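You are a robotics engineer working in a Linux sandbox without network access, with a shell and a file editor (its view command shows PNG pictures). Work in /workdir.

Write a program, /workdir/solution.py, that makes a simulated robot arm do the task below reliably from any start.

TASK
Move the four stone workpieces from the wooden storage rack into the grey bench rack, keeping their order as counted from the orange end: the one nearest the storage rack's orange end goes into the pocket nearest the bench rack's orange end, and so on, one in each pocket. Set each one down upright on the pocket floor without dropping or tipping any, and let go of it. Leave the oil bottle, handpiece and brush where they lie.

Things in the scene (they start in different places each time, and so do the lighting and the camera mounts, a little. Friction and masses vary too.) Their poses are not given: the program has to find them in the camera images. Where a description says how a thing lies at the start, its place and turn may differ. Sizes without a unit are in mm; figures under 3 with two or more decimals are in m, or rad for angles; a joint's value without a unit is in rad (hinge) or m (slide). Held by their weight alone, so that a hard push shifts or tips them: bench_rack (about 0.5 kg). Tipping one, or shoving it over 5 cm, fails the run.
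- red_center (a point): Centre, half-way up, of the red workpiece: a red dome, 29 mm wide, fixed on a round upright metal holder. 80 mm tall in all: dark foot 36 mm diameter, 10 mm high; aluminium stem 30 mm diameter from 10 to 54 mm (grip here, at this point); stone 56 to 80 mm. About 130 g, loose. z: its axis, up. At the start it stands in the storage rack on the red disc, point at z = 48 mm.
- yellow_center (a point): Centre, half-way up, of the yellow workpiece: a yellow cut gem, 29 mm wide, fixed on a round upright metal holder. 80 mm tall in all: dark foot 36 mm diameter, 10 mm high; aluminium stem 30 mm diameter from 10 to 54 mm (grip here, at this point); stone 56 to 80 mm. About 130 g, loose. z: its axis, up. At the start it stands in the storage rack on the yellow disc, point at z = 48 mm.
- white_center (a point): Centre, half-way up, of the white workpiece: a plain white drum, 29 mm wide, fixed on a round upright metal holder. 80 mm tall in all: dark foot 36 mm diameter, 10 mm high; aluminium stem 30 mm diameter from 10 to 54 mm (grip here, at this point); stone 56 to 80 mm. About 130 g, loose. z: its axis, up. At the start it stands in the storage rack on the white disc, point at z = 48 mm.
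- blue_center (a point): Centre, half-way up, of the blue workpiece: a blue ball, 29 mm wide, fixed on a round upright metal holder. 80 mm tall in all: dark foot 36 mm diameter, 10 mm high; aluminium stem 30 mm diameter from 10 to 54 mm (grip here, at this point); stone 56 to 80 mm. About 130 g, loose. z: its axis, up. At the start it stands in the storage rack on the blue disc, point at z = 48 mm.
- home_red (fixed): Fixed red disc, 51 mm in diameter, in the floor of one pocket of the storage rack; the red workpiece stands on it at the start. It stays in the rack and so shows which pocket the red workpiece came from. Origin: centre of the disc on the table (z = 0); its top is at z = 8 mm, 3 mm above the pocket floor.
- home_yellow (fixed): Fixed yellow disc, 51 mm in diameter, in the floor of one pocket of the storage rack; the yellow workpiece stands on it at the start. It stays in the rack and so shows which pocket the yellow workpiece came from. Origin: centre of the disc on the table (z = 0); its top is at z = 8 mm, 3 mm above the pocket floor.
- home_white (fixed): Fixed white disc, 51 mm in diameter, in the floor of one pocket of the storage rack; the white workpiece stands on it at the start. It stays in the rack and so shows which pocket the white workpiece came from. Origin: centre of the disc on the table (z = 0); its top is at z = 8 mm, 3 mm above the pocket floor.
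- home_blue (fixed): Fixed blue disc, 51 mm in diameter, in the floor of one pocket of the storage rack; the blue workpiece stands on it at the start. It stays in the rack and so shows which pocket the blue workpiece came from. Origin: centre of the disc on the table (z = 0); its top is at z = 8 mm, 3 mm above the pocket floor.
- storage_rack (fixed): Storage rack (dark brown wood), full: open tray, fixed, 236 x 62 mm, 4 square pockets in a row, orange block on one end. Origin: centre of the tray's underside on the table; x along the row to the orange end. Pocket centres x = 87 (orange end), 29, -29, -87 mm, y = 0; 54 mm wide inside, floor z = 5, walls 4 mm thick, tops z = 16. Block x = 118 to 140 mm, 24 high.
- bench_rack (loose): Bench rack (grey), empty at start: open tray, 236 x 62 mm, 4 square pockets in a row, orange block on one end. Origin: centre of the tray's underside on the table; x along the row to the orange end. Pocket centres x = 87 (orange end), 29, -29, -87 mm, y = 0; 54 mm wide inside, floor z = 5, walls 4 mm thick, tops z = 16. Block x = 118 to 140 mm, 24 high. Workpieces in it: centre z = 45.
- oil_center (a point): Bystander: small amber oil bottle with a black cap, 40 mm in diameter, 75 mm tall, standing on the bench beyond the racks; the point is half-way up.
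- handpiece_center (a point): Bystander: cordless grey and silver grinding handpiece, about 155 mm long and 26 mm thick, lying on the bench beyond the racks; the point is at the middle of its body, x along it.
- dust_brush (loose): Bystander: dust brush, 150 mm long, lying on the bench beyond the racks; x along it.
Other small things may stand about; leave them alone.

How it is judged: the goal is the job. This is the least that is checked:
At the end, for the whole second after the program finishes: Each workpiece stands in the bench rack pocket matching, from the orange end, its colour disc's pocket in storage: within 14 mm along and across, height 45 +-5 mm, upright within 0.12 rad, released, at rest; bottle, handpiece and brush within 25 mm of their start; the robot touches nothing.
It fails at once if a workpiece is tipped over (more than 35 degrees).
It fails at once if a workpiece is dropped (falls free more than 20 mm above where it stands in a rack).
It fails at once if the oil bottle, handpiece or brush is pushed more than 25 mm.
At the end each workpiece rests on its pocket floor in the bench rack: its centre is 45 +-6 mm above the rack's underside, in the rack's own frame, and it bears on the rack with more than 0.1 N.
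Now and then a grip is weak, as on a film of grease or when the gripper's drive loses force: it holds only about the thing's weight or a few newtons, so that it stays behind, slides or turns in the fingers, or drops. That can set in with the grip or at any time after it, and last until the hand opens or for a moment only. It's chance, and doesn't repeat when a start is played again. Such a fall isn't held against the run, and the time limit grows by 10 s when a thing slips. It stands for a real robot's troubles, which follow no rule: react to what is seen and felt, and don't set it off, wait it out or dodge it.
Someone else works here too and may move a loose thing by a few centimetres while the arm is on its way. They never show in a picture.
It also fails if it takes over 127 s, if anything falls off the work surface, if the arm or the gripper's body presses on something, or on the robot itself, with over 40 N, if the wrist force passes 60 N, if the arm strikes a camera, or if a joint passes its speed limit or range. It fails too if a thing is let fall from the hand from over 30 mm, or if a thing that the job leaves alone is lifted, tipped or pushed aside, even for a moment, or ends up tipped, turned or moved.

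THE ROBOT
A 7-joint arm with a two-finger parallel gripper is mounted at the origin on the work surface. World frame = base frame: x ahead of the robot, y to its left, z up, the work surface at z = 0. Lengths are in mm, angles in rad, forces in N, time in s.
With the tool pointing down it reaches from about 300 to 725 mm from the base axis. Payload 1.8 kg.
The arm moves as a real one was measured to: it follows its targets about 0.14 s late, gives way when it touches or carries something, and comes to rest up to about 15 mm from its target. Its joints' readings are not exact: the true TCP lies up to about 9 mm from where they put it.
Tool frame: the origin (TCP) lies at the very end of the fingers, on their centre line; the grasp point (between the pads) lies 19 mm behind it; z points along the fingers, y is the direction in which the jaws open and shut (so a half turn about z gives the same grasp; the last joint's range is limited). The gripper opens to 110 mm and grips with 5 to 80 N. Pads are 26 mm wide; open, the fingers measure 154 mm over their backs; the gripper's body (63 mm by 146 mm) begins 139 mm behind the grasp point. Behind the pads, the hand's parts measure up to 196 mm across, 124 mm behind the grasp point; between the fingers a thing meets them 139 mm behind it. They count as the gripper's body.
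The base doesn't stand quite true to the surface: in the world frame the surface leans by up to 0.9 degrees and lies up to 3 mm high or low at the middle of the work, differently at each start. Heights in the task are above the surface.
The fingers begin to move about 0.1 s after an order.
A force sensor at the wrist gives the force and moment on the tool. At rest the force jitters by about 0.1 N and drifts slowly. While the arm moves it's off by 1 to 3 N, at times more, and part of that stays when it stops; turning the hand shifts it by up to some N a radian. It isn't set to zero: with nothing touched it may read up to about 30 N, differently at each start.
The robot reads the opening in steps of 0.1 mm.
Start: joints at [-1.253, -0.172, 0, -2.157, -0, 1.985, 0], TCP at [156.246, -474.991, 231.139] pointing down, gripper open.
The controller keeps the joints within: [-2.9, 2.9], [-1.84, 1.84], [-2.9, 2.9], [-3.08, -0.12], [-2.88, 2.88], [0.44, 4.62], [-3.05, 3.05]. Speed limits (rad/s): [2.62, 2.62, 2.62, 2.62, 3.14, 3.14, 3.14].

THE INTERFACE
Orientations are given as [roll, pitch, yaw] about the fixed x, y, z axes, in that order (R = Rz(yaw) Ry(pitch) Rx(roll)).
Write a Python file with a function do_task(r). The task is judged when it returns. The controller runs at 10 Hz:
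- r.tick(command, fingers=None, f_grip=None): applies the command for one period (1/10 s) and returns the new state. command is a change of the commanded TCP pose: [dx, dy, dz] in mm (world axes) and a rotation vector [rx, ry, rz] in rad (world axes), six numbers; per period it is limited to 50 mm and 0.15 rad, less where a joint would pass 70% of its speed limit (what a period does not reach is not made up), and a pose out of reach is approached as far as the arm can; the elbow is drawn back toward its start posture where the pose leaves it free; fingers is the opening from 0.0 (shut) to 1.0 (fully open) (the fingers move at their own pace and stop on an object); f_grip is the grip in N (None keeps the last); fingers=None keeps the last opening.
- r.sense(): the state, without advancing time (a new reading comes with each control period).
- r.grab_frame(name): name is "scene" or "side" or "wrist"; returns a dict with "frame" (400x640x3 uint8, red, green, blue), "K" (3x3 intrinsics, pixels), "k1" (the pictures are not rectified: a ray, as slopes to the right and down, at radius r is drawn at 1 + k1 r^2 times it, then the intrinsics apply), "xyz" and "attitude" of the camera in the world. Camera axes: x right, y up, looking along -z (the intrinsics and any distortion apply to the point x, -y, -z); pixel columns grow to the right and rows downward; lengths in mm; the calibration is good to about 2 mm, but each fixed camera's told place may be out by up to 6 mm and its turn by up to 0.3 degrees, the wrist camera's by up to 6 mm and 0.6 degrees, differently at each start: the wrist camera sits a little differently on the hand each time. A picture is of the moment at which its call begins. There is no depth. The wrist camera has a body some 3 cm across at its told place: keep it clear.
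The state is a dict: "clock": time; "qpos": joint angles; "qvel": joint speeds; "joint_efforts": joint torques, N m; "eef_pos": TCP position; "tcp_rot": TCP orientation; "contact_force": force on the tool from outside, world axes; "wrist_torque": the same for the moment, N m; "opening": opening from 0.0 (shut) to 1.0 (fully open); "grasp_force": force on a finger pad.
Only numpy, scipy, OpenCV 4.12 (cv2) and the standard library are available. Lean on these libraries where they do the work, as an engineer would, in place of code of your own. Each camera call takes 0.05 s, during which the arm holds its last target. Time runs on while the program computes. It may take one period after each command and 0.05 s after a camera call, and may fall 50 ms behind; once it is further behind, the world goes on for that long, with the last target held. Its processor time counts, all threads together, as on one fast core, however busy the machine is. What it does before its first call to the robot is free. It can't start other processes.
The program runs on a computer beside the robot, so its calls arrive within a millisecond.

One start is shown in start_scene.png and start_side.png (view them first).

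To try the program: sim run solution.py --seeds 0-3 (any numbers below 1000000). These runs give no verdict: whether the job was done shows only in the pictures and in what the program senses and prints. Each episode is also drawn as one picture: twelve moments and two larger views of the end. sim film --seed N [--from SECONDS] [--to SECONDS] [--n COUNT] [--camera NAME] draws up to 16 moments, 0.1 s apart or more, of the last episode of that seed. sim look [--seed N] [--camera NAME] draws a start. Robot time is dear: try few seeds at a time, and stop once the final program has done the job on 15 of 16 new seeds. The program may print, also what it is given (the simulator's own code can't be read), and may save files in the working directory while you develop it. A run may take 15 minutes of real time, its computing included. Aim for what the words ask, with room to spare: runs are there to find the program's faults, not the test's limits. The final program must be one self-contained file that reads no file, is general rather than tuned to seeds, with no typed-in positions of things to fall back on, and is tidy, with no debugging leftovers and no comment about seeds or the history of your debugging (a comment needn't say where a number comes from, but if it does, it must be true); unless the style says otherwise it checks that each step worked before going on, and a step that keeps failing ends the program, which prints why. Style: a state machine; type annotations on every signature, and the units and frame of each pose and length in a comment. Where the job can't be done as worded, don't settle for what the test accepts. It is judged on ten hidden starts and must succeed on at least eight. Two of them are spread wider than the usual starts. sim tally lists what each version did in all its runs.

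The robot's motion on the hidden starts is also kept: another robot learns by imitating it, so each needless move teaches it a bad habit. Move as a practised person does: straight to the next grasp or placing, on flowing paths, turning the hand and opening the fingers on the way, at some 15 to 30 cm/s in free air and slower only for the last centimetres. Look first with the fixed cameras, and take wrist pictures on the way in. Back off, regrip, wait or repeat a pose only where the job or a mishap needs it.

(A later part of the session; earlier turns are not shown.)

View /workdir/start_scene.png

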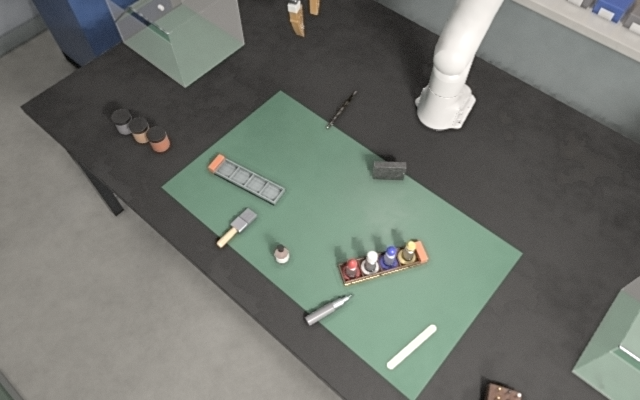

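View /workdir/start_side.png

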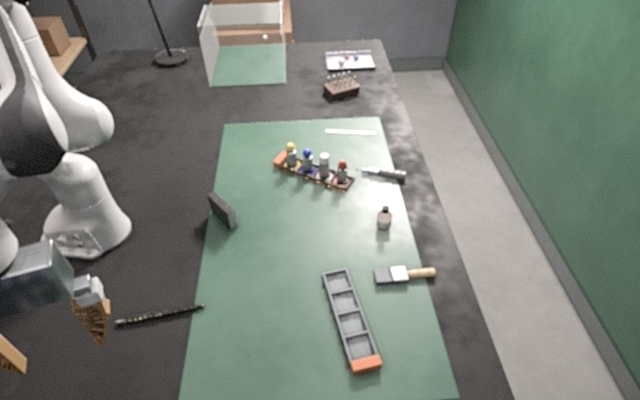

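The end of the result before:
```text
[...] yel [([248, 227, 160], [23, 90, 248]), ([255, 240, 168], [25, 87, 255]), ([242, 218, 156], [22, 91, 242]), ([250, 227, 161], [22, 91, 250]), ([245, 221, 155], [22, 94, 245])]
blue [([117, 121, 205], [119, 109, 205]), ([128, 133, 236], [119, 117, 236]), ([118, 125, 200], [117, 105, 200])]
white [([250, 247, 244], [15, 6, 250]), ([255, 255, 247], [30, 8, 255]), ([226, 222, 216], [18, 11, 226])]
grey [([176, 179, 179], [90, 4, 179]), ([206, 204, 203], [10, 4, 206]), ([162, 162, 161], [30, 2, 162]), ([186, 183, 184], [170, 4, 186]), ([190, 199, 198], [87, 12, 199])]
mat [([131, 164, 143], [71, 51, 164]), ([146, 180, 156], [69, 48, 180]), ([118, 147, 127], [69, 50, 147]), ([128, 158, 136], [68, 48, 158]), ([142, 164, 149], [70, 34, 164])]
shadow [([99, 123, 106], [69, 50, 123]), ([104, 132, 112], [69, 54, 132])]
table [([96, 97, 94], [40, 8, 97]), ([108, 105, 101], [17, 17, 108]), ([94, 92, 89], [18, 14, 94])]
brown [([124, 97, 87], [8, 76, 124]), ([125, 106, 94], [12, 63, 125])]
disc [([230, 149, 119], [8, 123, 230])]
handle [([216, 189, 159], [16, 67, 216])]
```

```bash
cd /workdir; cat > coarse.py <<'E'
def masks(im):
    h,s,v=cv2.split(cv2.cvtColor(im,cv2.COLOR_RGB2HSV))
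    return dict(orange=(h>=7)&(h<=15)&(s>70)&(v>150),red=((h<=5)|(h>=172))&(s>70)&(v>110),yellow=(h>=18)&(h<=32)&(s>55)&(v>140),
      blue=(h>=105)&(h<=132)&(s>55),white=(s<35)&(v>190),grey=(s<24)&(v>115),mat=(h>50)&(h<90)&(s>=24))
PX=np.array([87,29,-29,-87.])
def grid(xs,ys): return np.array([(x,y) for x in xs for y in ys],float)
def find(cam):
    st=3;org=np.array([100,-650.])
    low,top,high=[{k:cv2.blur(m.astype('f4'),(3,3)) for k,m in masks(cam.ortho(z,100,950,-650,650,st)).items()} for z in (12,22,68)]
    def mean(m,poses,pts):
        c,s=np.cos(poses[:,2:]),np.sin(poses[:,2:])
        x=(poses[:,:1]+c*pts[:,0]-s*pts[:,1]-org[0])/st;y=(poses[:,1:2]+s*pts[:,0]+c*pts[:,1]-org[1])/st
        return m[np.clip(np.rint(x).astype(int),0,m.shape[0]-1),np.clip(np.rint(y).astype(int),0,m.shape[1]-1)].mean(1)
    block=grid([122,129,136],[-26,-13,0,13,26]);body=grid(np.linspace(-112,108,8),[-26,0,26]);ring=np.vstack([grid(np.linspace(-112,108,6),[-40,40]),grid([-127],[-20,20])])
    halo=np.vstack([grid([150],[-20,0,20]),grid([129],[-42,42])])
    def end(p): return mean(top['orange'],p,block)-mean(top['orange'],p,halo)
    def bench(p): return (end(p)+2*mean(low['grey'],p,body)-mean(low['grey'],p,ring))/3
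    spot=np.array([[0,0],[8,0],[-8,0],[0,8],[0,-8.]])
    def stones(p): return np.array([[mean(high[c],p,spot+[x,0]) for x in PX] for c in ('red','yellow','white','blue')])
    def store(p): return (end(p)+stones(p).max(1).sum(0))/5
    seeds=np.argwhere(top['orange'][::3,::3]>0.6)*3*st+org
    yaw=np.arange(0,2*np.pi,np.pi/36)
    P=np.array([np.c_[seeds-129*np.array([np.cos(a),np.sin(a)]),np.full(len(seeds),a)] for a in yaw]).reshape(-1,3)
    out=[]
    off=np.stack(np.meshgrid(*[np.arange(-3,4.)]*3),-1).reshape(-1,3)
    for f in (store,bench):
        sc=f(P);p=P[sc.argmax()]
        far=(np.hypot(*(P[:,:2]-p[:2]).T)>60)|(np.cos(P[:,2]-p[2])<.8)
        for k in (3,1):
            Q=p+off*[k,k,k*.01];q=f(Q);p=Q[q.argmax()]
        out.append((p,q.max(),sc[far].max()))
    return out,stones(out[0][0][None])[...,0].argmax(0)
E
cat cam.py coarse.py > c2.py; python3 - <<'E'
from c2 import *
import time
np.set_printoptions(precision=2,suppress=True)
for s in range(24):
    d=pickle.load(open(f'data/s{s}.pkl','rb'));t=time.process_time()
    o,c=find(Cam(d['scene']))
    rr=[np.hypot(*(p[:2]+x*np.array([np.cos(p[2]),np.sin(p[2])]))) for p,_,_ in o for x in PX]
    print(s,*[f"{p} {a:.2f} {b:.2f} |" for p,a,b in o],c,round(time.process_time()-t,2),round(min(rr)),round(max(rr)))
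E
```

```text
0 [566.51 111.24   3.23] 0.84 0.36 | [ 543.6  -191.04    1.44] 0.89 0.38 | [3 1 2 0] 0.21 491 664
1 [ 554.22 -127.12    2.8 ] 0.99 0.32 | [516.28 251.5    5.73] 0.95 0.39 | [2 3 0 1] 0.12 482 655
2 [532.82 102.92   3.72] 0.89 0.25 | [ 622.22 -266.88    3.49] 0.98 0.34 | [1 3 0 2] 0.11 463 743
3 [ 563.28 -187.5     0.51] 0.94 0.34 | [581.5  297.72   4.16] 0.90 0.48 | [2 1 3 0] 0.12 539 729
4 [508.72 273.5    3.67] 0.93 0.25 | [ 503.52 -120.09    4.26] 0.93 0.33 | [0 1 2 3] 0.12 491 665
5 [ 536.61 -179.4     5.04] 0.99 0.43 | [627.6  142.39   3.43] 0.98 0.38 | [0 1 3 2] 0.12 517 730
6 [621.78 220.22   5.5 ] 0.90 0.34 | [687.5  -94.28   5.24] 0.87 0.35 | [2 3 1 0] 0.12 627 750
7 [ 546.24 -260.49    4.58] 0.85 0.27 | [469.52 201.09   2.  ] 0.95 0.32 | [2 0 3 1] 0.07 511 637
8 [418.39 196.4    1.83] 0.93 0.29 | [ 562.78 -311.78    5.51] 0.93 0.39 | [3 2 1 0] 0.06 455 728
9 [ 576.4  -145.04    1.74] 0.94 0.41 | [518.72 247.5    2.63] 0.98 0.43 | [1 3 2 0] 0.12 530 634
10 [578.99 113.67   4.07] 0.88 0.34 | [ 482.5  -224.72    2.12] 0.95 0.37 | [2 0 1 3] 0.11 462 657
11 [578.04 190.4    3.34] 0.91 0.29 | [ 558.22 -248.78    3.95] 0.99 0.39 | [1 2 0 3] 0.12 522 695
12 [ 508.12 -171.78    4.27] 0.86 0.28 | [503.82 178.92   3.87] 0.96 0.32 | [3 2 1 0] 0.12 455 616
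13 [470.76 -61.49   4.82] 0.95 0.29 | [517.   262.     3.15] 0.99 0.39 | [3 2 1 0] 0.11 462 659
14 [586.92 -81.82   2.24] 0.97 0.41 | [599.61 277.4    1.35] 0.96 0.50 | [3 1 2 0] 0.13 533 717
15 [534.04 151.4    3.42] 0.90 0.25 | [ 512.01 -311.33    5.33] 0.93 0.34 | [1 3 0 2] 0.06 468 680
16 [ 540.08 -157.18    5.39] 0.99 0.36 | [442.92 123.18   2.21] 0.96 0.38 | [0 1 3 2] 0.13 436 636
17 [527.78 213.22   5.48] 0.95 0.30 | [ 495.18 -173.92    0.69] 0.89 0.40 | [3 2 1 0] 0.12 485 607
18 [ 441.28 -298.5     5.74] 0.97 0.44 | [464.76 172.49   1.45] 0.95 0.35 | [3 0 1 2] 0.13 446 620
19 [533.22 -79.88   3.51] 0.86 0.28 | [559.4  136.61   0.24] 0.91 0.32 | [2 0 1 3] 0.12 466 663
20 [ 502.49 -189.24    0.12] 0.94 0.36 | [484.51 137.76   3.04] 0.95 0.40 | [3 1 0 2] 0.12 424 616
21 [589.82  99.92   3.72] 0.86 0.20 | [ 558.82 -223.08    3.84] 0.97 0.33 | [3 1 2 0] 0.12 520 679
22 [ 440.01 -209.67    0.96] 0.92 0.34 | [429.5  144.28   2.12] 0.82 0.40 | [2 0 1 3] 0.12 441 509
23 [554.22 218.22   3.91] 0.87 0.54 | [ 534.4  -267.96    4.52] 0.88 0.29 | [1 0 2 3] 0.06 516 677
```

```bash
cd /workdir; cat c2.py > probe.py; cat >> probe.py <<'E'
def do_task(r):
    log=[];fr=[]
    f=r.grab_frame('scene');(S,_,_),(B,_,_)=find(Cam(f))[0]
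    s=r.sense();cmd=np.r_[s['eef_pos'],s['tcp_rot'][2]]
    def snap(tag):
        st=r.sense();fr.append((tag,st,r.grab_frame('wrist'),r.sense()))
    def go(g,T,fing=None,hold=0,every=0):
        nonlocal cmd
        a=cmd.copy();n=int(T*10)
        for i in range(1,n+1+hold):
            u=min(i/n,1);u=u*u*(3-2*u);t=a+(g-a)*u;d=t-cmd;cmd=t
            st=r.tick([*d[:3],0,0,d[3]],fing);log.append((cmd.copy(),st))
            if every and i%every==0: snap('mv')
    def at(P,x,z,yaw): return np.array([P[0]+x*np.cos(P[2]),P[1]+x*np.sin(P[2]),z,yaw])
    near=lambda a,b:b+(a-b+np.pi/2)%np.pi-np.pi/2
    snap('start')
    y=near(S[2],-.3)
    go(at(S,29,150,y),3.2,.55,8,8);snap('s150')
    go(at(S,29,108,y),.8,None,6);snap('s108')
    go(at(S,29,140,y),.6,None,0)
    y=near(B[2],y)
    go(at(B,29,140,y),2,30/110,6,6);snap('b140')
    go(at(B,29,50,y),1.2,None,6);snap('b50')
    for dx in (2,2,2,2,-2,-2,-2,-2): go(cmd+[dx,dx,0,0],.1,None,3)
    pickle.dump((log,fr,S,B),open('data/probe.pkl','wb'))
E
sim run probe.py --seeds 0; python3 - <<'E'
from c2 import *
np.set_printoptions(precision=1,suppress=True,linewidth=200)
log,fr,S,B=pickle.load(open('data/probe.pkl','rb'))
for c,s in log:
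    e=(Rot.from_euler('xyz',s['tcp_rot'])*Rot.from_euler('xyz',[np.pi,0,c[3]]).inv()).as_rotvec()*1000
    print(round(s['clock'],2),c[:3],s['eef_pos']-c[:3],e,s['contact_force'],round(s['opening']*110,1))
print([(t,a['clock'],b['clock']) for t,a,f,b in fr])
for t,a,f,b in fr:
    print(t,[Rot.from_euler('xyz',s['tcp_rot']).inv().apply(f['xyz']-s['eef_pos']) for s in (a,b)])
im=[f['frame'][...,::-1] for t,a,f,b in fr]
im=[im[i] for i in (3,6,7,10,12,13)]
cv2.imwrite('m.png',np.vstack([np.hstack(im[i:i+2]) for i in (0,2,4)]))
E
```

View /workdir/m.png

```text
seed 0: ran (15.71 s, 0.06 s of it while the program computed)
  peaks (forces smoothed over 0.04 s; joint_speed as a share of its limit): {'wrist_N': 1.54, 'joint_speed': 0.44}
seed 0 drawn, picture: /workdir/pics/film_29_0.png
1 run
0.26 [ 157.3 -473.2  231. ] [-1.1 -1.7  0.2] [-0.3 -0.1 -3.8] [ 2.3  4.7 -7.6] 110.0
0.36 [ 160.5 -468.3  230.4] [-3.9 -6.2  0.7] [ -0.    0.2 -14.1] [ 1.8  4.5 -7.1] 84.2
0.46 [ 165.6 -460.5  229.3] [ -7.1 -12.3   0.5] [  2.3   1.7 -27.2] [ 1.9  4.2 -7.2] 63.5
0.56 [ 172.6 -449.8  227.8] [ -9.5 -18.4  -0.6] [  7.2   4.8 -39.9] [ 1.2  4.8 -8.3] 60.9
0.66 [ 181.2 -436.6  225.9] [-11.3 -23.5  -1.8] [ 12.9   9.1 -50.7] [ 1.4  4.3 -7.7] 60.5
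0.76 [ 191.4 -421.   223.8] [-12.9 -27.5  -2.2] [ 17.   14.2 -58.9] [-0.2  2.6 -6.5] 60.5
0.86 [ 203.  -403.3  221.3] [-14.5 -31.   -1.5] [ 17.6  19.2 -65.3] [ 2.6  2.3 -7.7] 60.5
0.96 [ 215.8 -383.7  218.6] [-15.6 -33.6  -0.3] [ 17.2  21.6 -71.3] [ 0.5  3.  -7.9] 60.5
1.11 [ 229.8 -362.4  215.6] [-12.6 -28.8   0.4] [ 14.6  23.4 -64.9] [ 2.3  5.1 -7.6] 60.5
1.21 [ 244.7 -339.5  212.4] [-16.8 -34.4   1.7] [ 14.1  22.9 -77.5] [ 2.7  5.5 -8. ] 60.5
1.31 [ 260.4 -315.4  209.1] [-19.  -38.1   2.3] [ 14.9  22.1 -85.6] [-0.9  4.6 -8.3] 60.5
1.41 [ 276.9 -290.2  205.6] [-19.4 -39.6   2.4] [ 15.2  22.3 -90.5] [ 1.2  5.5 -8.6] 60.5
1.51 [ 293.9 -264.2  201.9] [-18.9 -39.7   2.5] [ 14.4  22.7 -91.9] [ 3.   5.  -8.3] 60.5
1.61 [ 311.3 -237.5  198.2] [-18.8 -39.3   2.7] [ 12.9  22.7 -90.7] [ 1.9  6.7 -6.3] 60.5
1.71 [ 329.1 -210.4  194.4] [-19.2 -39.    2.9] [ 10.8  22.1 -88. ] [ 2.9  5.2 -7.9] 60.5
1.81 [ 346.9 -183.1  190.6] [-20.  -38.9   3.2] [  8.4  20.8 -83.8] [ 1.   5.5 -8.9] 60.5
1.96 [ 364.8 -155.8  186.8] [-16.3 -30.2   2.1] [  4.2  19.9 -58.5] [ 3.   3.3 -8. ] 60.5
2.06 [ 382.5 -128.7  183.1] [-21.9 -36.9   4. ] [  0.1  16.1 -68.2] [ 1.7  3.8 -7.6] 60.5
2.16 [ 399.9 -102.   179.3] [-25.6 -40.4   6.5] [ -6.8   9.7 -71.7] [ 0.2  4.  -7.9] 60.5
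2.26 [416.9 -75.9 175.7] [-28.4 -40.9   7.1] [-15.7   3.1 -71.6] [ 2.3  5.  -6.1] 60.5
2.36 [433.4 -50.8 172.2] [-30.7 -39.6   6.6] [-22.8  -1.3 -69.4] [ 0.4  5.  -8.2] 60.5
2.46 [449.2 -26.6 168.8] [-31.4 -36.9   6.2] [-22.8  -5.6 -67.2] [ 0.7  4.7 -8.7] 60.5
2.56 [464.1  -3.8 165.7] [-30.7 -33.3   6.2] [-15.6  -9.4 -65.6] [ 1.   4.5 -6.8] 60.5
2.66 [478.   17.5 162.7] [-29.5 -30.1   6.2] [ -7.9 -11.1 -62.9] [ 1.7  4.6 -7.8] 60.5
2.81 [490.9  37.2 160. ] [-23.8 -20.8   4.4] [ -0.9  -7.9 -46.2] [ 1.8  4.5 -8.2] 60.5
2.91 [502.4  54.9 157.5] [-24.9 -24.3   4.1] [ -0.3  -5.8 -48.4] [ 1.7  3.1 -8.1] 60.5
3.01 [512.6  70.4 155.3] [-24.3 -25.    4.1] [ -0.4  -5.  -45.5] [-0.5  2.  -7.3] 60.5
3.11 [521.2  83.6 153.5] [-22.5 -22.4   3.8] [  0.3  -4.2 -39.2] [ 2.5  5.6 -7.7] 60.5
3.21 [528.2  94.3 152. ] [-20.1 -17.9   3.2] [  1.8  -3.1 -31. ] [ 0.8  3.4 -7.7] 60.5
3.31 [533.3 102.2 150.9] [-17.1 -12.5   2.1] [  4.1  -2.2 -21.4] [ 2.4  3.4 -7.9] 60.5
3.41 [536.5 107.  150.2] [-13.7  -7.    0.7] [  7.   -1.5 -11.4] [ 0.5  4.1 -7.3] 60.5
3.51 [537.6 108.7 150. ] [-9.9 -1.9 -0.7] [10.  -0.8 -1.2] [ 1.9  4.9 -8.5] 60.5
3.66 [537.6 108.7 150. ] [-5.8  1.8 -2.3] [13.1  0.3  6.4] [ 1.1  4.  -8.2] 60.5
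3.76 [537.6 108.7 150. ] [-4.8  1.5 -2.6] [13.6  0.4  5.7] [ 1.3  3.9 -7.8] 60.5
3.86 [537.6 108.7 150. ] [-4.4  0.8 -2.5] [13.3  0.1  4.4] [ 1.   3.8 -7.6] 60.5
3.96 [537.6 108.7 150. ] [-4.2  0.5 -2.4] [12.8 -0.2  3.9] [ 1.1  3.9 -7.7] 60.5
4.06 [537.6 108.7 150. ] [-4.2  0.5 -2.4] [12.4 -0.3  4. ] [ 1.   4.  -7.5] 60.5
4.16 [537.6 108.7 150. ] [-4.1  0.5 -2.5] [11.9 -0.3  4.2] [ 1.   3.6 -7.6] 60.5
4.26 [537.6 108.7 150. ] [-4.1  0.5 -2.6] [11.5 -0.3  4.4] [ 1.2  3.9 -7.7] 60.5
4.36 [537.6 108.7 150. ] [-4.1  0.4 -2.6] [11.  -0.3  4.4] [ 1.1  4.1 -7.8] 60.5
4.56 [537.6 108.7 148.2] [-4.1  0.3 -0.9] [10.4 -0.3  4.3] [ 1.2  4.3 -7.8] 60.5
4.66 [537.6 108.7 143.4] [-4.1  0.2  3.6] [10.1  0.1  4.2] [ 1.1  3.8 -7.4] 60.5
4.76 [537.6 108.7 136.7] [-4.5  0.2  8.7] [10.3  2.7  4.2] [ 0.7  3.6 -7.2] 60.5
4.86 [537.6 108.7 129. ] [-3.8  0.8 12.8] [11.9  4.3  4.4] [ 1.3  3.5 -7.4] 60.5
4.96 [537.6 108.7 121.3] [-2.3  1.5 14.4] [13.6  4.7  5.5] [ 1.4  4.  -6.9] 60.5
5.06 [537.6 108.7 114.6] [-1.3  1.8 13. ] [14.9  5.8  6.7] [ 1.2  3.3 -8.2] 60.5
5.16 [537.6 108.7 109.8] [-1.1  1.9  9.3] [15.7  7.9  7.8] [-0.   3.2 -9.3] 60.5
5.26 [537.6 108.7 108. ] [-1.3  2.   4.2] [16.3 10.3  8.4] [ 1.4  3.3 -7.9] 60.5
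5.36 [537.6 108.7 108. ] [-1.5  2.1  0.1] [16.6 12.3  8.5] [ 1.   4.2 -7.8] 60.5
5.46 [537.6 108.7 108. ] [-1.4  2.1 -1. ] [16.  12.8  8.6] [ 1.   3.7 -7.8] 60.5
5.56 [537.6 108.7 108. ] [-1.2  2.  -1.1] [15.2 12.2  8.7] [ 1.3  3.9 -7.2] 60.5
5.66 [537.6 108.7 108. ] [-1.1  2.  -1.2] [14.4 11.8  8.9] [ 1.3  4.  -7.6] 60.5
5.76 [537.6 108.7 108. ] [-1.   1.8 -1.3] [13.6 11.7  9. ] [ 1.2  3.8 -7.6] 60.5
5.86 [537.6 108.7 108. ] [-1.   1.6 -1.3] [12.8 11.5  8.9] [ 1.2  4.1 -7.6] 60.5
6.01 [537.6 108.7 110.4] [-1.   1.4 -3.8] [11.8 11.4  8.9] [ 1.1  4.1 -7.5] 60.5
6.11 [537.6 108.7 116.3] [-1.   1.2 -9.8] [11.2 11.4  8.9] [ 1.1  4.  -7.5] 60.5
6.21 [537.6 108.7 124. ] [ -0.3   1.2 -16.9] [10.8 10.   8.9] [ 0.6  3.7 -8.1] 60.5
6.31 [537.6 108.7 131.7] [  1.5   1.2 -21.4] [10.2  6.4  8.8] [ 0.3  3.5 -8.5] 60.5
6.41 [537.6 108.7 137.6] [  2.6   0.9 -21. ] [8.5 4.9 8.8] [ 1.   4.  -8.2] 60.5
6.51 [537.6 108.7 140. ] [  3.4   0.4 -15.9] [6.5 2.6 8.7] [-0.3  3.4 -7.9] 60.5
6.61 [537.7 106.8 140. ] [ 3.9  2.  -9.9] [ 5.  -0.4 -1.2] [ 0.9  4.  -7.3] 60.5
6.71 [537.9 101.1 140. ] [ 3.7  6.6 -7.1] [  4.   -2.3 -28.9] [ 1.4  4.5 -7.1] 38.1
6.81 [538.2  92.3 140. ] [ 3.8 12.3 -6.7] [  3.2  -2.1 -56.4] [ 1.3  4.1 -7.9] 30.9
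6.91 [538.6  80.5 140. ] [ 4.3 17.1 -6.9] [  2.1  -1.3 -78.7] [ 0.1  5.2 -6.9] 30.1
7.01 [539.2  66.4 140. ] [ 5.3 20.8 -7. ] [  0.6  -0.8 -97.2] [ 0.8  4.2 -6.8] 30.0
7.11 [539.8  50.2 140. ] [ 6.4 24.  -7.1] [  -1.1   -0.5 -112.4] [ 0.7  5.2 -6.9] 30.0
7.26 [540.4  32.4 140. ] [ 8.  20.8 -7.3] [  -3.1   -0.1 -110.1] [ 0.8  4.9 -8.2] 30.0
7.36 [541.1  13.3 140. ] [ 8.4 25.8 -7.3] [  -4.2    0.1 -129.3] [ 1.7  4.3 -6.9] 30.0
7.46 [541.8  -6.5 140. ] [ 8.6 28.4 -7.2] [  -5.4    0.1 -139.7] [ 0.8  6.1 -7.3] 30.0
7.56 [542.6 -26.8 140. ] [ 8.3 28.4 -7.2] [  -6.7    0.2 -145.8] [ 1.9  4.6 -8.5] 30.0
7.66 [543.3 -47.1 140. ] [ 7.2 26.8 -7.2] [  -8.     0.4 -148.7] [ 0.2  2.8 -7.9] 30.0
7.76 [544.  -66.9 140. ] [ 5.2 24.8 -7.2] [  -9.2    0.7 -148.4] [ 0.4  3.9 -6.6] 30.0
7.91 [544.7 -85.9 140. ] [ 1.7 16.3 -7.2] [ -10.6    1.3 -124.8] [ 0.6  4.7 -6.3] 30.0
8.01 [ 545.4 -103.8  140. ] [-0.5 20.2 -6.8] [ -11.4    0.8 -130.1] [ 0.5  2.4 -8.3] 30.0
8.11 [ 545.9 -120.   140. ] [-2.  21.6 -5.5] [ -12.3   -1.8 -124.3] [ 0.9  3.  -6.8] 30.0
8.21 [ 546.5 -134.1  140. ] [-3.3 19.9 -3.4] [ -13.6   -5.  -113.5] [-0.7  4.1 -6.9] 30.0
8.31 [ 546.9 -145.8  140. ] [-4.5 16.1 -1.5] [-15.   -6.8 -99.3] [ 1.1  1.8 -7.7] 30.0
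8.41 [ 547.2 -154.7  140. ] [-5.1 11.7 -0.7] [-16.3  -7.2 -81.9] [ 1.2  1.8 -7. ] 30.0
8.56 [ 547.4 -160.3  140. ] [-4.8  4.2 -1.1] [-17.7  -6.1 -50.4] [ 1.4  1.6 -7.7] 30.0
8.66 [ 547.5 -162.3  140. ] [-4.2  2.2 -1.8] [-18.1  -4.9 -33.2] [ 1.5  1.2 -8.4] 30.0
8.76 [ 547.5 -162.3  140. ] [-3.6  0.2 -2.3] [-18.3  -4.  -17.7] [ 2.3  2.9 -7.6] 30.0
8.86 [ 547.5 -162.3  140. ] [-3.2 -0.3 -2.6] [-18.3  -3.5 -11.4] [ 1.4  2.7 -8.2] 30.0
8.96 [ 547.5 -162.3  140. ] [-3.  -0.3 -2.6] [-18.3  -3.3  -9.1] [ 1.6  2.7 -7.6] 30.0
9.06 [ 547.5 -162.3  140. ] [-3.  -0.3 -2.5] [-18.3  -3.2  -8.2] [ 1.2  2.7 -7.7] 30.0
9.21 [ 547.5 -162.3  140. ] [-2.9 -0.2 -2.4] [-18.3  -3.2  -7.9] [ 1.1  2.5 -7.8] 30.0
9.31 [ 547.5 -162.3  140. ] [-2.9 -0.1 -2.4] [-18.2  -3.3  -7.7] [ 1.4  2.4 -7.6] 30.0
9.46 [ 547.5 -162.3  138.2] [-2.9 -0.  -0.7] [-17.9  -3.2  -7.6] [ 1.4  2.7 -7.5] 30.0
9.56 [ 547.5 -162.3  133.3] [-3.1  0.   3.7] [-17.6  -2.4  -7.6] [ 1.7  2.8 -7.3] 30.0
9.66 [ 547.5 -162.3  125.9] [-3.8  0.2  8.9] [-16.6   1.3  -7.5] [ 1.9  2.  -6.8] 30.0
9.76 [ 547.5 -162.3  116.7] [-4.1  0.3 13.7] [-15.7   5.6  -7.4] [ 1.6  2.6 -7. ] 30.0
9.86 [ 547.5 -162.3  106.1] [-2.6 -0.2 17.2] [-16.    6.7  -7.1] [ 0.8  2.3 -7.1] 30.0
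9.96 [ 547.5 -162.3   95. ] [-1.1 -0.8 18.4] [-16.7   7.   -6.7] [ 0.7  2.8 -8. ] 30.0
10.06 [ 547.5 -162.3   83.9] [-0.6 -1.1 17.7] [-17.1   8.1  -6.4] [ 1.9  4.  -7.5] 30.0
10.16 [ 547.5 -162.3   73.3] [-0.6 -1.3 15.8] [-17.3   9.5  -6. ] [ 1.   3.9 -8.8] 30.0
10.26 [ 547.5 -162.3   64.1] [-0.8 -1.3 13.4] [-17.4  10.8  -5.7] [ 0.2  3.1 -8.6] 30.0
10.36 [ 547.5 -162.3   56.7] [-1.  -1.3 10.6] [-17.3  11.8  -5.6] [ 1.5  1.8 -8.2] 30.0
10.46 [ 547.5 -162.3   51.8] [-1.1 -1.3  7.2] [-17.2  12.6  -5.4] [ 1.7  2.9 -8.5] 30.0
10.56 [ 547.5 -162.3   50. ] [-1.2 -1.3  2.9] [-17.1  13.5  -5.3] [ 1.7  2.6 -7.9] 30.0
10.66 [ 547.5 -162.3   50. ] [-1.2 -1.3 -0.3] [-16.8  14.2  -5.2] [ 2.1  2.  -7.7] 30.0
10.76 [ 547.5 -162.3   50. ] [-1.1 -1.3 -1.1] [-16.5  14.2  -5.2] [ 1.3  2.4 -7.6] 30.0
10.86 [ 547.5 -162.3   50. ] [-0.9 -1.3 -1.1] [-16.4  13.6  -5.3] [ 1.5  2.5 -7.3] 30.0
10.96 [ 547.5 -162.3   50. ] [-0.8 -1.3 -1. ] [-16.2  13.4  -5.3] [ 1.5  2.7 -7.6] 30.0
11.06 [ 547.5 -162.3   50. ] [-0.8 -1.2 -1.1] [-15.9  13.3  -5.4] [ 1.6  2.5 -7.5] 30.0
11.16 [ 547.5 -162.3   50. ] [-0.8 -1.2 -1.1] [-15.7  13.2  -5.4] [ 1.2  2.7 -7.5] 30.0
11.31 [ 549.5 -160.3   50. ] [-2.7 -2.9 -1.1] [-15.3  13.   -5.1] [ 1.2  2.3 -7.6] 30.0
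11.41 [ 549.5 -160.3   50. ] [-2.3 -2.  -1.1] [-15.   12.7  -3.6] [ 1.7  2.1 -8. ] 30.0
11.51 [ 549.5 -160.3   50. ] [-2.  -1.  -1.1] [-14.6  12.5  -1.9] [ 1.5  2.7 -8.1] 30.0
11.61 [ 549.5 -160.3   50. ] [-1.8 -0.5 -1.1] [-14.4  12.4  -1.1] [ 1.3  2.6 -7.7] 30.0
11.71 [ 551.5 -158.3   50. ] [-3.7 -2.2 -1.1] [-14.3  12.3  -0.8] [ 1.3  2.4 -7.4] 30.0
11.81 [ 551.5 -158.3   50. ] [-3.4 -1.5 -1. ] [-14.   12.    0.5] [ 1.4  2.5 -7.5] 30.0
11.91 [ 551.5 -158.3   50. ] [-3.2 -0.6 -1. ] [-13.7  11.8   2. ] [ 1.7  2.5 -7.4] 30.0
12.01 [ 551.5 -158.3   50. ] [-3.  -0.2 -1.1] [-13.5  11.8   2.7] [ 1.6  2.3 -8. ] 30.0
12.11 [ 553.5 -156.3   50. ] [-5.  -1.9 -1.1] [-13.4  11.7   3. ] [ 1.6  2.2 -7.7] 30.0
12.21 [ 553.5 -156.3   50. ] [-4.6 -1.2 -1. ] [-13.1  11.4   4.3] [ 1.4  2.3 -7.3] 30.0
12.31 [ 553.5 -156.3   50. ] [-4.4 -0.3 -1. ] [-12.8  11.2   5.7] [ 1.4  2.7 -7.6] 30.0
12.41 [ 553.5 -156.3   50. ] [-4.3  0.1 -1. ] [-12.7  11.1   6.4] [ 1.1  2.8 -7.7] 30.0
12.51 [ 555.5 -154.3   50. ] [-6.2 -1.7 -1. ] [-12.6  11.    6.7] [ 1.3  2.9 -7.8] 30.0
12.61 [ 555.5 -154.3   50. ] [-5.9 -0.9 -1. ] [-12.3  10.7   8. ] [ 1.3  3.  -7.5] 30.0
12.71 [ 555.5 -154.3   50. ] [-5.6 -0.1 -1. ] [-12.   10.5   9.3] [ 1.5  2.5 -7.5] 30.0
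12.81 [ 555.5 -154.3   50. ] [-5.5  0.3 -1. ] [-11.9  10.5   9.9] [ 1.7  3.1 -7.6] 30.0
12.91 [ 553.5 -156.3   50. ] [-3.5  2.2 -1. ] [-11.9  10.5   9.8] [ 1.6  2.7 -7.8] 30.0
13.01 [ 553.5 -156.3   50. ] [-3.7  1.5 -1. ] [-11.8  10.5   8.5] [ 1.8  2.2 -7.6] 30.0
13.11 [ 553.5 -156.3   50. ] [-4.   0.6 -1. ] [-11.8  10.5   6.8] [ 1.6  2.9 -7.7] 30.0
13.21 [ 553.5 -156.3   50. ] [-4.1  0.1 -1. ] [-11.8  10.5   5.9] [ 1.6  2.5 -7.6] 30.0
13.31 [ 551.5 -158.3   50. ] [-2.2  1.9 -1. ] [-11.8  10.5   5.5] [ 1.7  2.7 -7.8] 30.0
13.41 [ 551.5 -158.3   50. ] [-2.4  1.2 -1. ] [-11.8  10.5   4.3] [ 1.5  2.7 -7.8] 30.0
13.51 [ 551.5 -158.3   50. ] [-2.6  0.4 -1. ] [-11.8  10.5   2.8] [ 1.3  2.9 -7.7] 30.0
13.61 [ 551.5 -158.3   50. ] [-2.7 -0.1 -1. ] [-11.8  10.5   2. ] [ 1.5  2.8 -7.6] 30.0
13.71 [ 549.5 -160.3   50. ] [-0.8  1.7 -1. ] [-11.8  10.5   1.6] [ 1.4  2.8 -7.6] 30.0
13.81 [ 549.5 -160.3   50. ] [-1.  1. -1.] [-11.8  10.6   0.3] [ 1.1  2.6 -7.6] 30.0
13.91 [ 549.5 -160.3   50. ] [-1.2  0.2 -1. ] [-11.8  10.6  -1.2] [ 1.3  2.6 -7.4] 30.0
14.01 [ 549.5 -160.3   50. ] [-1.4 -0.2 -1. ] [-11.8  10.5  -2. ] [ 1.2  2.8 -7.4] 30.0
14.11 [ 547.5 -162.3   50. ] [ 0.6  1.6 -1. ] [-11.8  10.6  -2.3] [ 1.4  3.1 -7.4] 30.0
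14.21 [ 547.5 -162.3   50. ] [ 0.4  0.8 -1. ] [-11.8  10.6  -3.7] [ 1.6  2.8 -7.4] 30.0
14.31 [ 547.5 -162.3   50. ] [ 0.1  0.  -1. ] [-11.8  10.6  -5.2] [ 1.4  2.8 -7.5] 30.0
14.41 [ 547.5 -162.3   50. ] [-0.  -0.4 -1. ] [-11.8  10.6  -6. ] [ 1.5  2.7 -7.5] 30.0
[('start', 0.1083, 0.1583), ('mv', 0.9583, 1.0083), ('mv', 1.8083, 1.8583), ('mv', 2.6583, 2.7083), ('mv', 3.5083, 3.5583), ('mv', 4.3583, 4.4083), ('s150', 4.4083, 4.4583), ('s108', 5.8583, 5.9083), ('mv', 7.1083, 7.1583), ('mv', 7.7583, 7.8083), ('mv', 8.4083, 8.4583), ('mv', 9.0583, 9.1083), ('b140', 9.3083, 9.3583), ('b50', 11.1583, 11.2083)]
start [array([  67.2,  -23. , -220.2]), array([  67.2,  -23. , -220.2])]
mv [array([  67.2,  -23. , -220.2]), array([  73. ,  -11.6, -221.1])]
mv [array([  67.2,  -23. , -220.2]), array([  69.4,   -4.7, -221.8])]
mv [array([  67.2,  -23. , -220.2]), array([  62.3,   -9.8, -221.7])]
mv [array([  67.2,  -23. , -220.2]), array([  65.2,  -21.2, -220.9])]
mv [array([  67.2,  -23. , -220.2]), array([  67.1,  -23. , -220.2])]
s150 [array([  67.2,  -23. , -220.2]), array([  67.1,  -23. , -220.2])]
s108 [array([  67.2,  -23. , -220.2]), array([  67.1,  -23.1, -220.2])]
mv [array([  67.2,  -23. , -220.2]), array([  69.2,  -27.7, -220.3])]
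mv [array([  67.2,  -23. , -220.2]), array([  76.6,  -25.9, -220.3])]
mv [array([  67.2,  -23. , -220.2]), array([  73. ,  -22.6, -220.3])]
mv [array([  67.2,  -23. , -220.2]), array([  67.2,  -23. , -220.2])]
b140 [array([  67.2,  -23. , -220.2]), array([  67.1,  -23. , -220.2])]
b50 [array([  67.2,  -23. , -220.2]), array([  67.2,  -23. , -220.2])]
```

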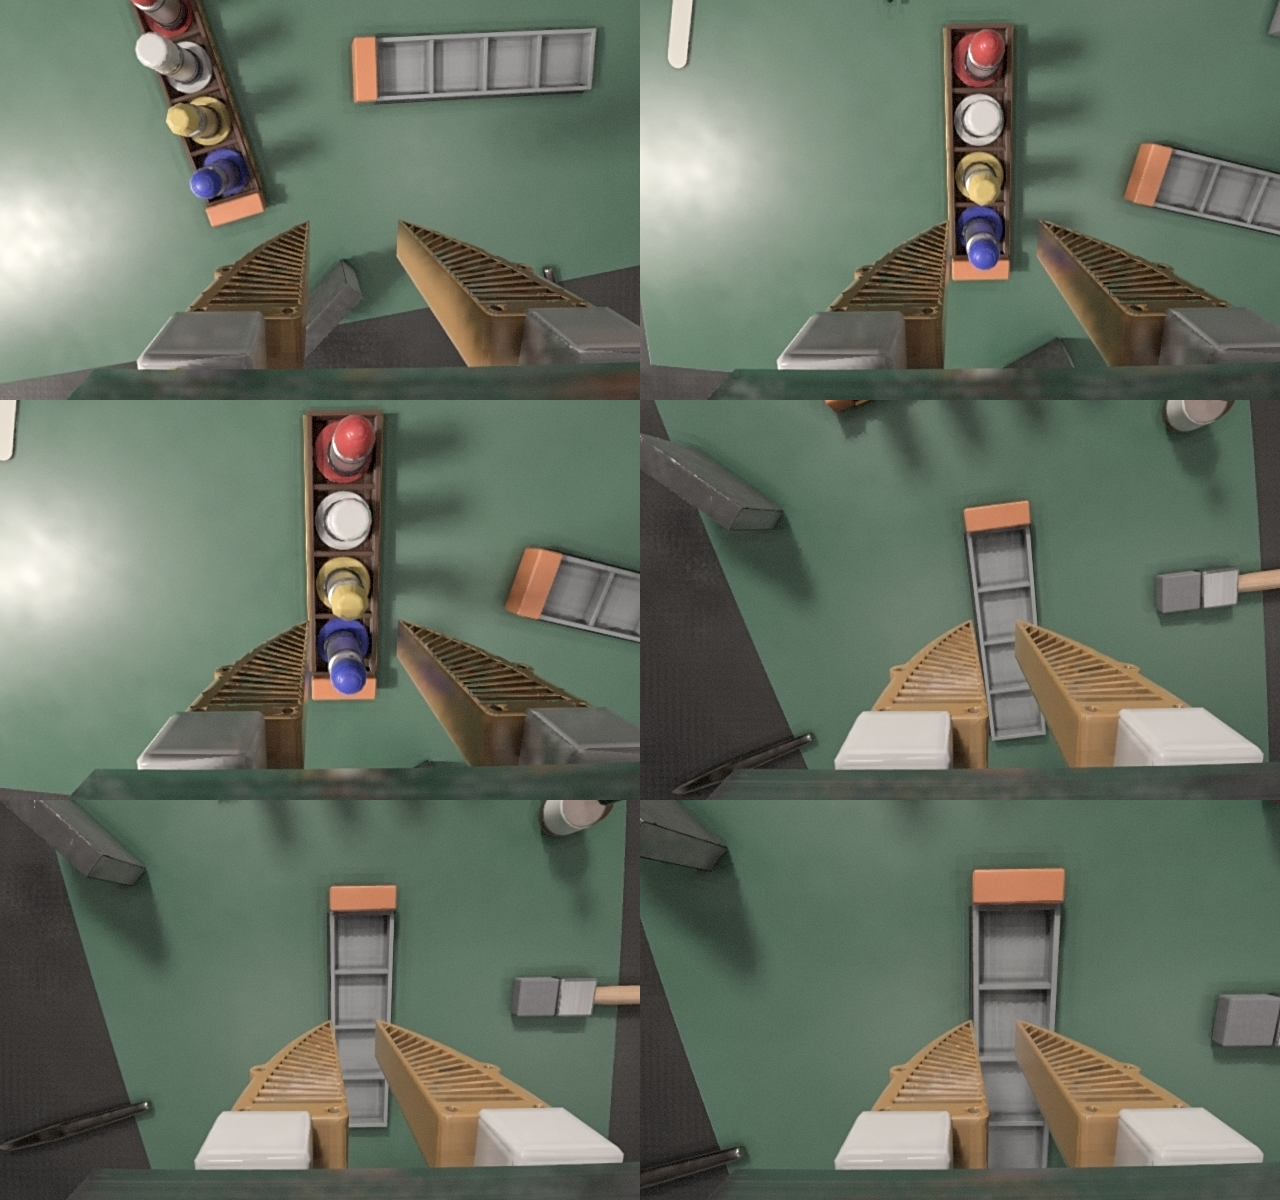

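```bash
cd /workdir; python3 - <<'E'
from c2 import *
np.set_printoptions(precision=1,suppress=True,linewidth=200)
o=[]
for s in range(8):
    d=pickle.load(open(f'data/s{s}.pkl','rb'))
    o.append(cv2.resize(d['wrist']['frame'][195:315,190:510,::-1],None,fx=3,fy=3,interpolation=cv2.INTER_CUBIC))
cv2.imwrite('m.png',np.vstack([np.hstack(o[i:i+2]) for i in (0,2,4,6)]))
log,fr,S,B=pickle.load(open('data/probe.pkl','rb'))
o=[cv2.resize(fr[i][2]['frame'][0:310,x:x+150,::-1],None,fx=4,fy=4,interpolation=cv2.INTER_CUBIC) for i,x in ((3,125),(7,275),(13,300))]
cv2.imwrite('m2.png',np.hstack(o))
E
```

View /workdir/m.png

View /workdir/m2.png

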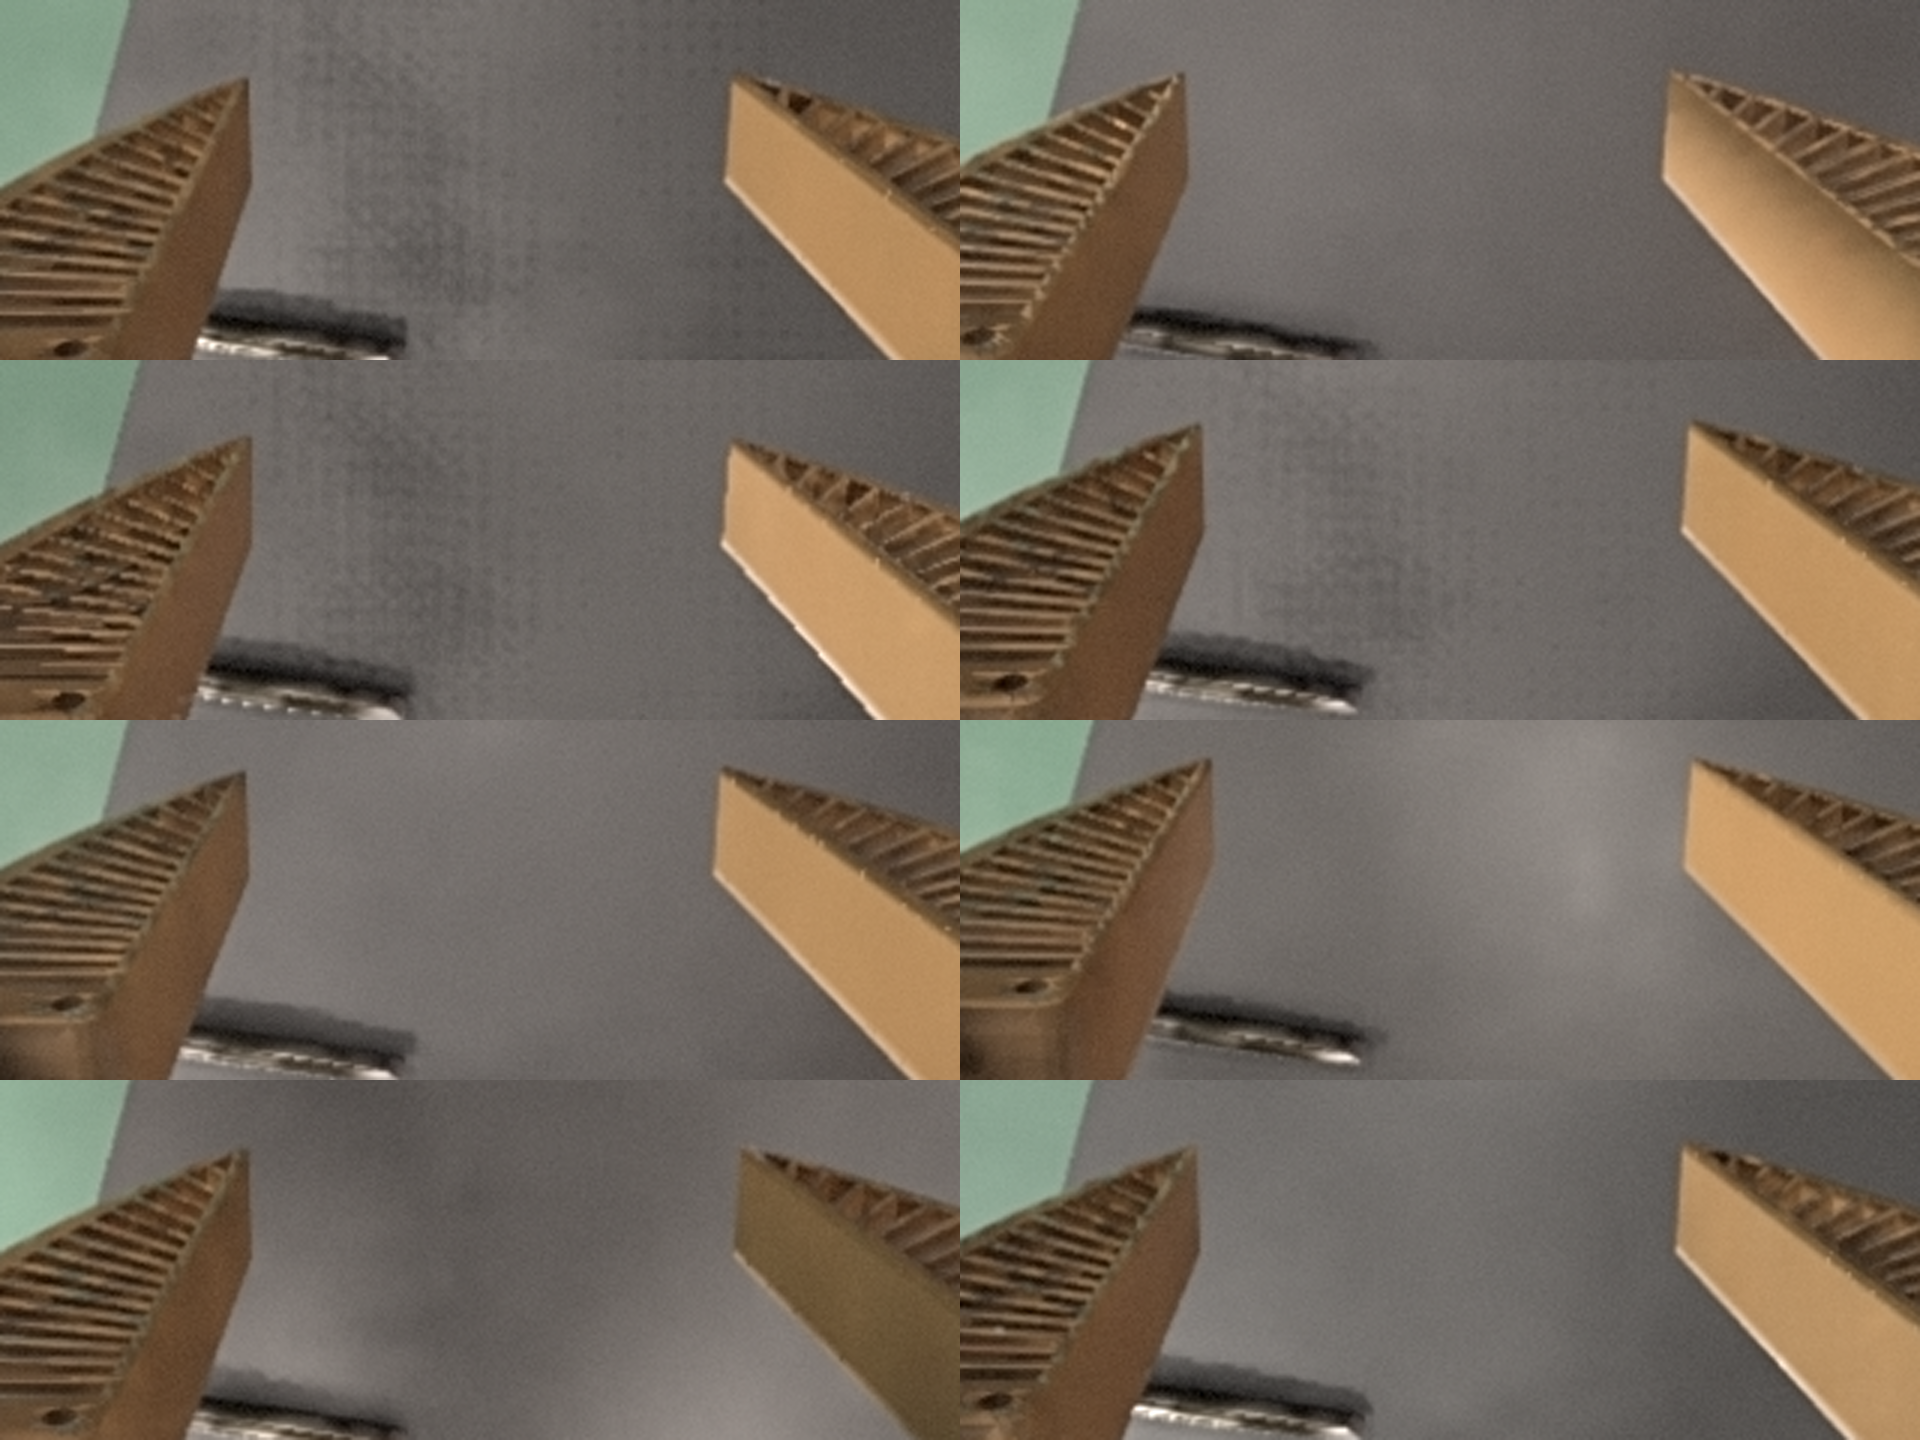

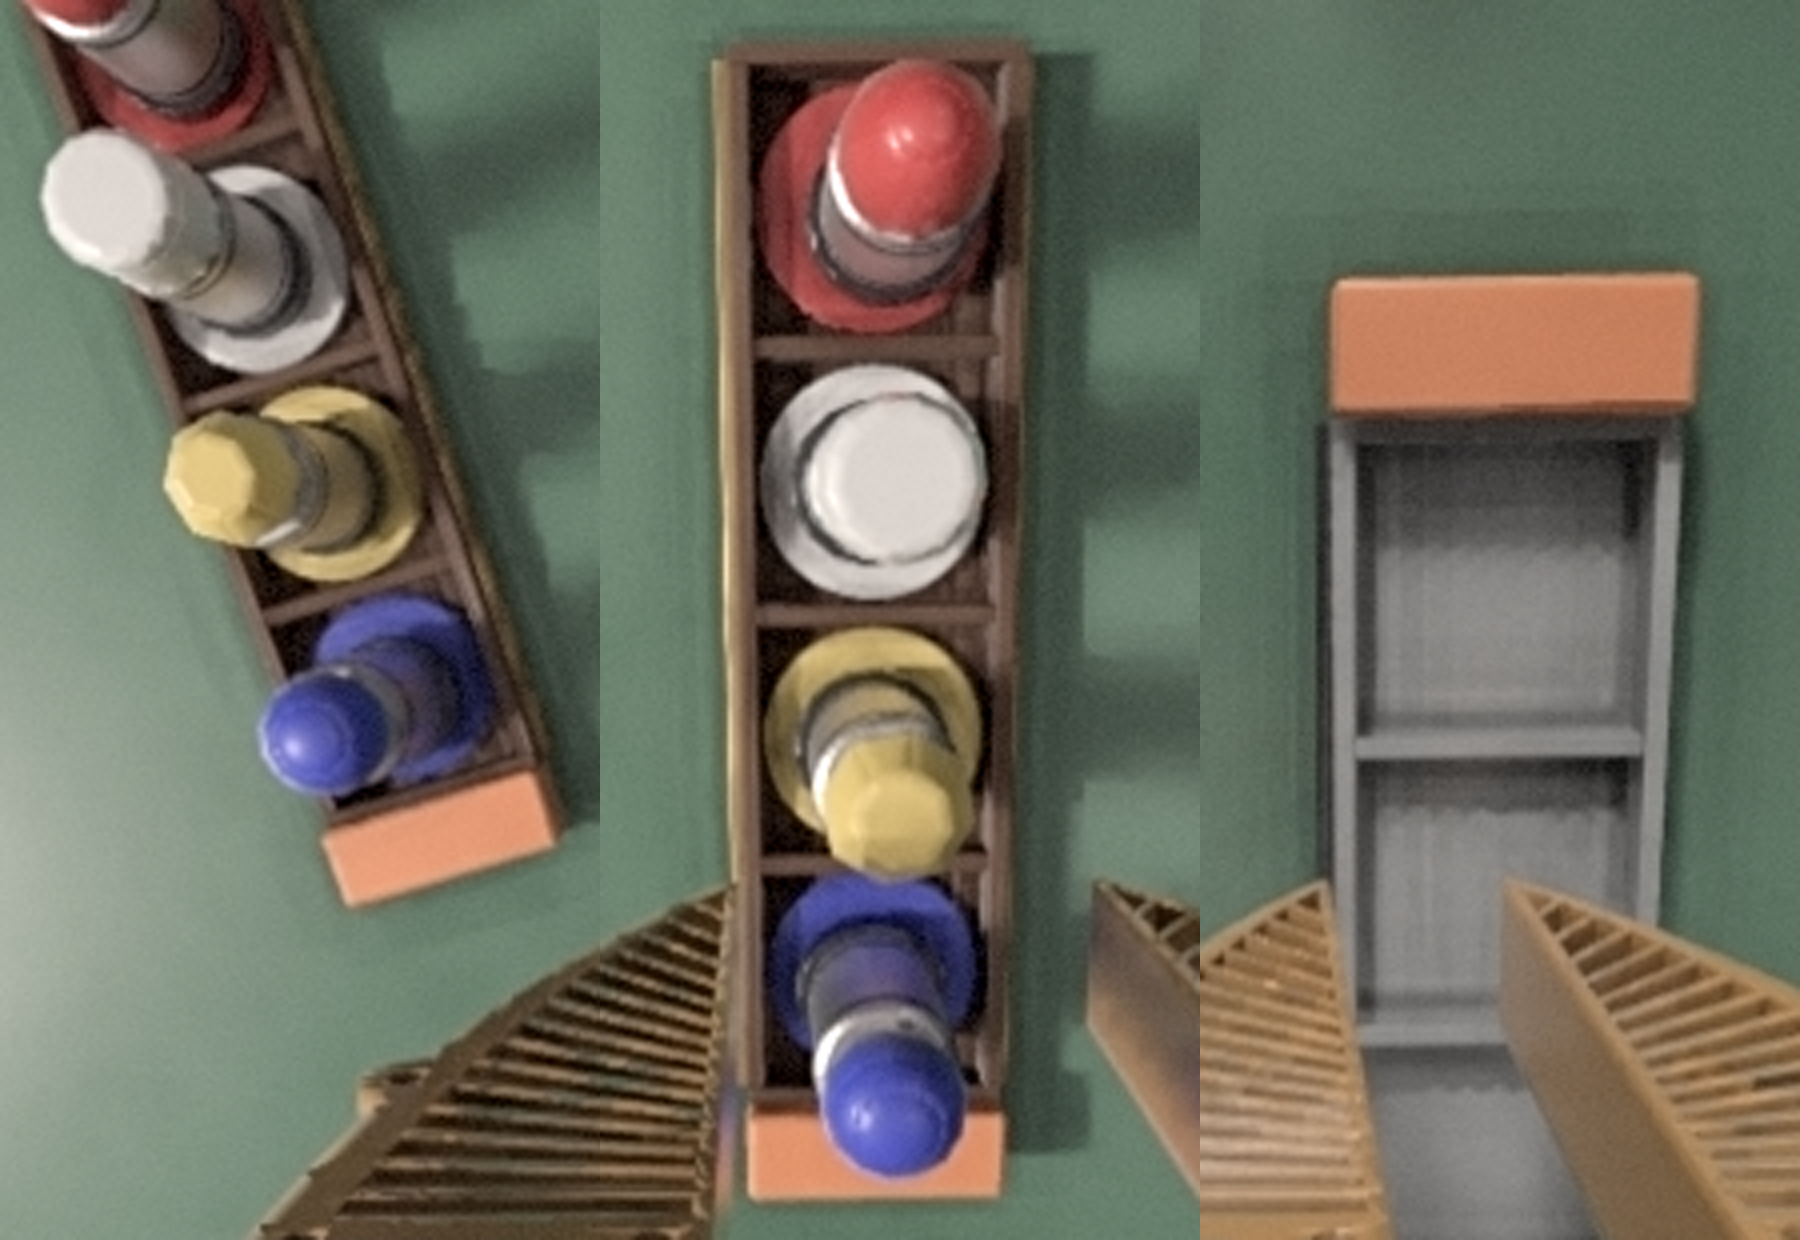

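```bash
cd /workdir; python3 - <<'E'
from c2 import *
np.set_printoptions(precision=1,suppress=True,linewidth=200)
# rectify on tool planes and average across starts
A=[];res=[]
for s in range(24):
    d=pickle.load(open(f'data/s{s}.pkl','rb'));c=Cam(d['wrist']);st=d['state']
    R=Rot.from_euler('xyz',st['tcp_rot']).as_matrix();c.p=R.T@(c.p-st['eef_pos']);c.R=R.T@c.R
    im=c.im.astype(int);m=((im[...,0]-im[...,2])>18).astype('u1');m[:200]=0;m[290:]=0;m[:,:150]=0
    m=cv2.morphologyEx(m,cv2.MORPH_CLOSE,np.ones((5,5)))
    cs=sorted(cv2.findContours(m,0,1)[0],key=cv2.contourArea)[-2:];cs.sort(key=lambda k:k[:,0,0].mean())
    row=[]
    for k,sg in zip(cs,(1,-1)):
        k=k[:,0].astype(float)
        top=k[np.argmax(k@[sg*.7,-1])];low=k[np.argmax(k@[sg,.15 if sg>0 else .3])]
        row+=[*c.hit(top,0)[:2],*c.hit(low,0)[:2]]
    res.append(row)
    if s==0:
        print(c.p,Rot.from_matrix(c.R).as_rotvec(),c.R)
        for k in cs:
            r=c.ray(cv2.convexHull(k)[:,0]);print(c.p+r*((13-c.p[0])/r[:,:1]))
print(np.mean(res,0),np.std(res,0))
E
```

```text
[  67.2  -23.  -220.2] [-0.2 -0.2  1.6] [[-0.  -1.  -0.2]
 [ 1.  -0.   0. ]
 [-0.  -0.2  1. ]]
[[  13.   -53.6  -18. ]
 [  13.   -52.   -20.4]
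 [  13.   -50.7  -25. ]
 [  13.   -47.4  -45.5]
 [  13.   -42.8  -81.2]
 [  13.   -42.6  -85.8]
 [  13.   -42.4 -106.3]
 [  13.   -42.5 -110.3]
 [  13.   -42.6 -111.9]
 [  13.   -82.6 -112.3]
 [  13.   -84.6 -108.3]
 [  13.   -87.5  -96.7]
 [  13.   -87.7  -94.7]
 [  13.   -87.3  -93.7]
 [  13.   -68.2  -43.6]
 [  13.   -61.4  -29.5]
 [  13.   -57.8  -22.7]
 [  13.   -56.3  -20.4]
 [  13.   -54.2  -18. ]]
[[  13.    54.8  -15.8]
 [  13.    60.6  -25.3]
 [  13.    68.3  -40.2]
 [  13.    89.1  -89.3]
 [  13.    89.1  -91.5]
 [  13.    88.5 -111.2]
 [  13.    88.2 -113.6]
 [  13.    26.9 -112.2]
 [  13.    26.5  -96.6]
 [  13.    26.3  -82.6]
 [  13.    26.7  -80.2]
 [  13.    34.   -57.7]
 [  13.    41.7  -36. ]
 [  13.    46.6  -23. ]
 [  13.    48.9  -18.2]
 [  13.    50.3  -15.8]]
[ 10.1 -56.4 -15.3 -55.6  10.8  54.8 -15.   53.6] [2.5 2.4 2.8 2.3 2.4 2.4 2.4 2.5]
```

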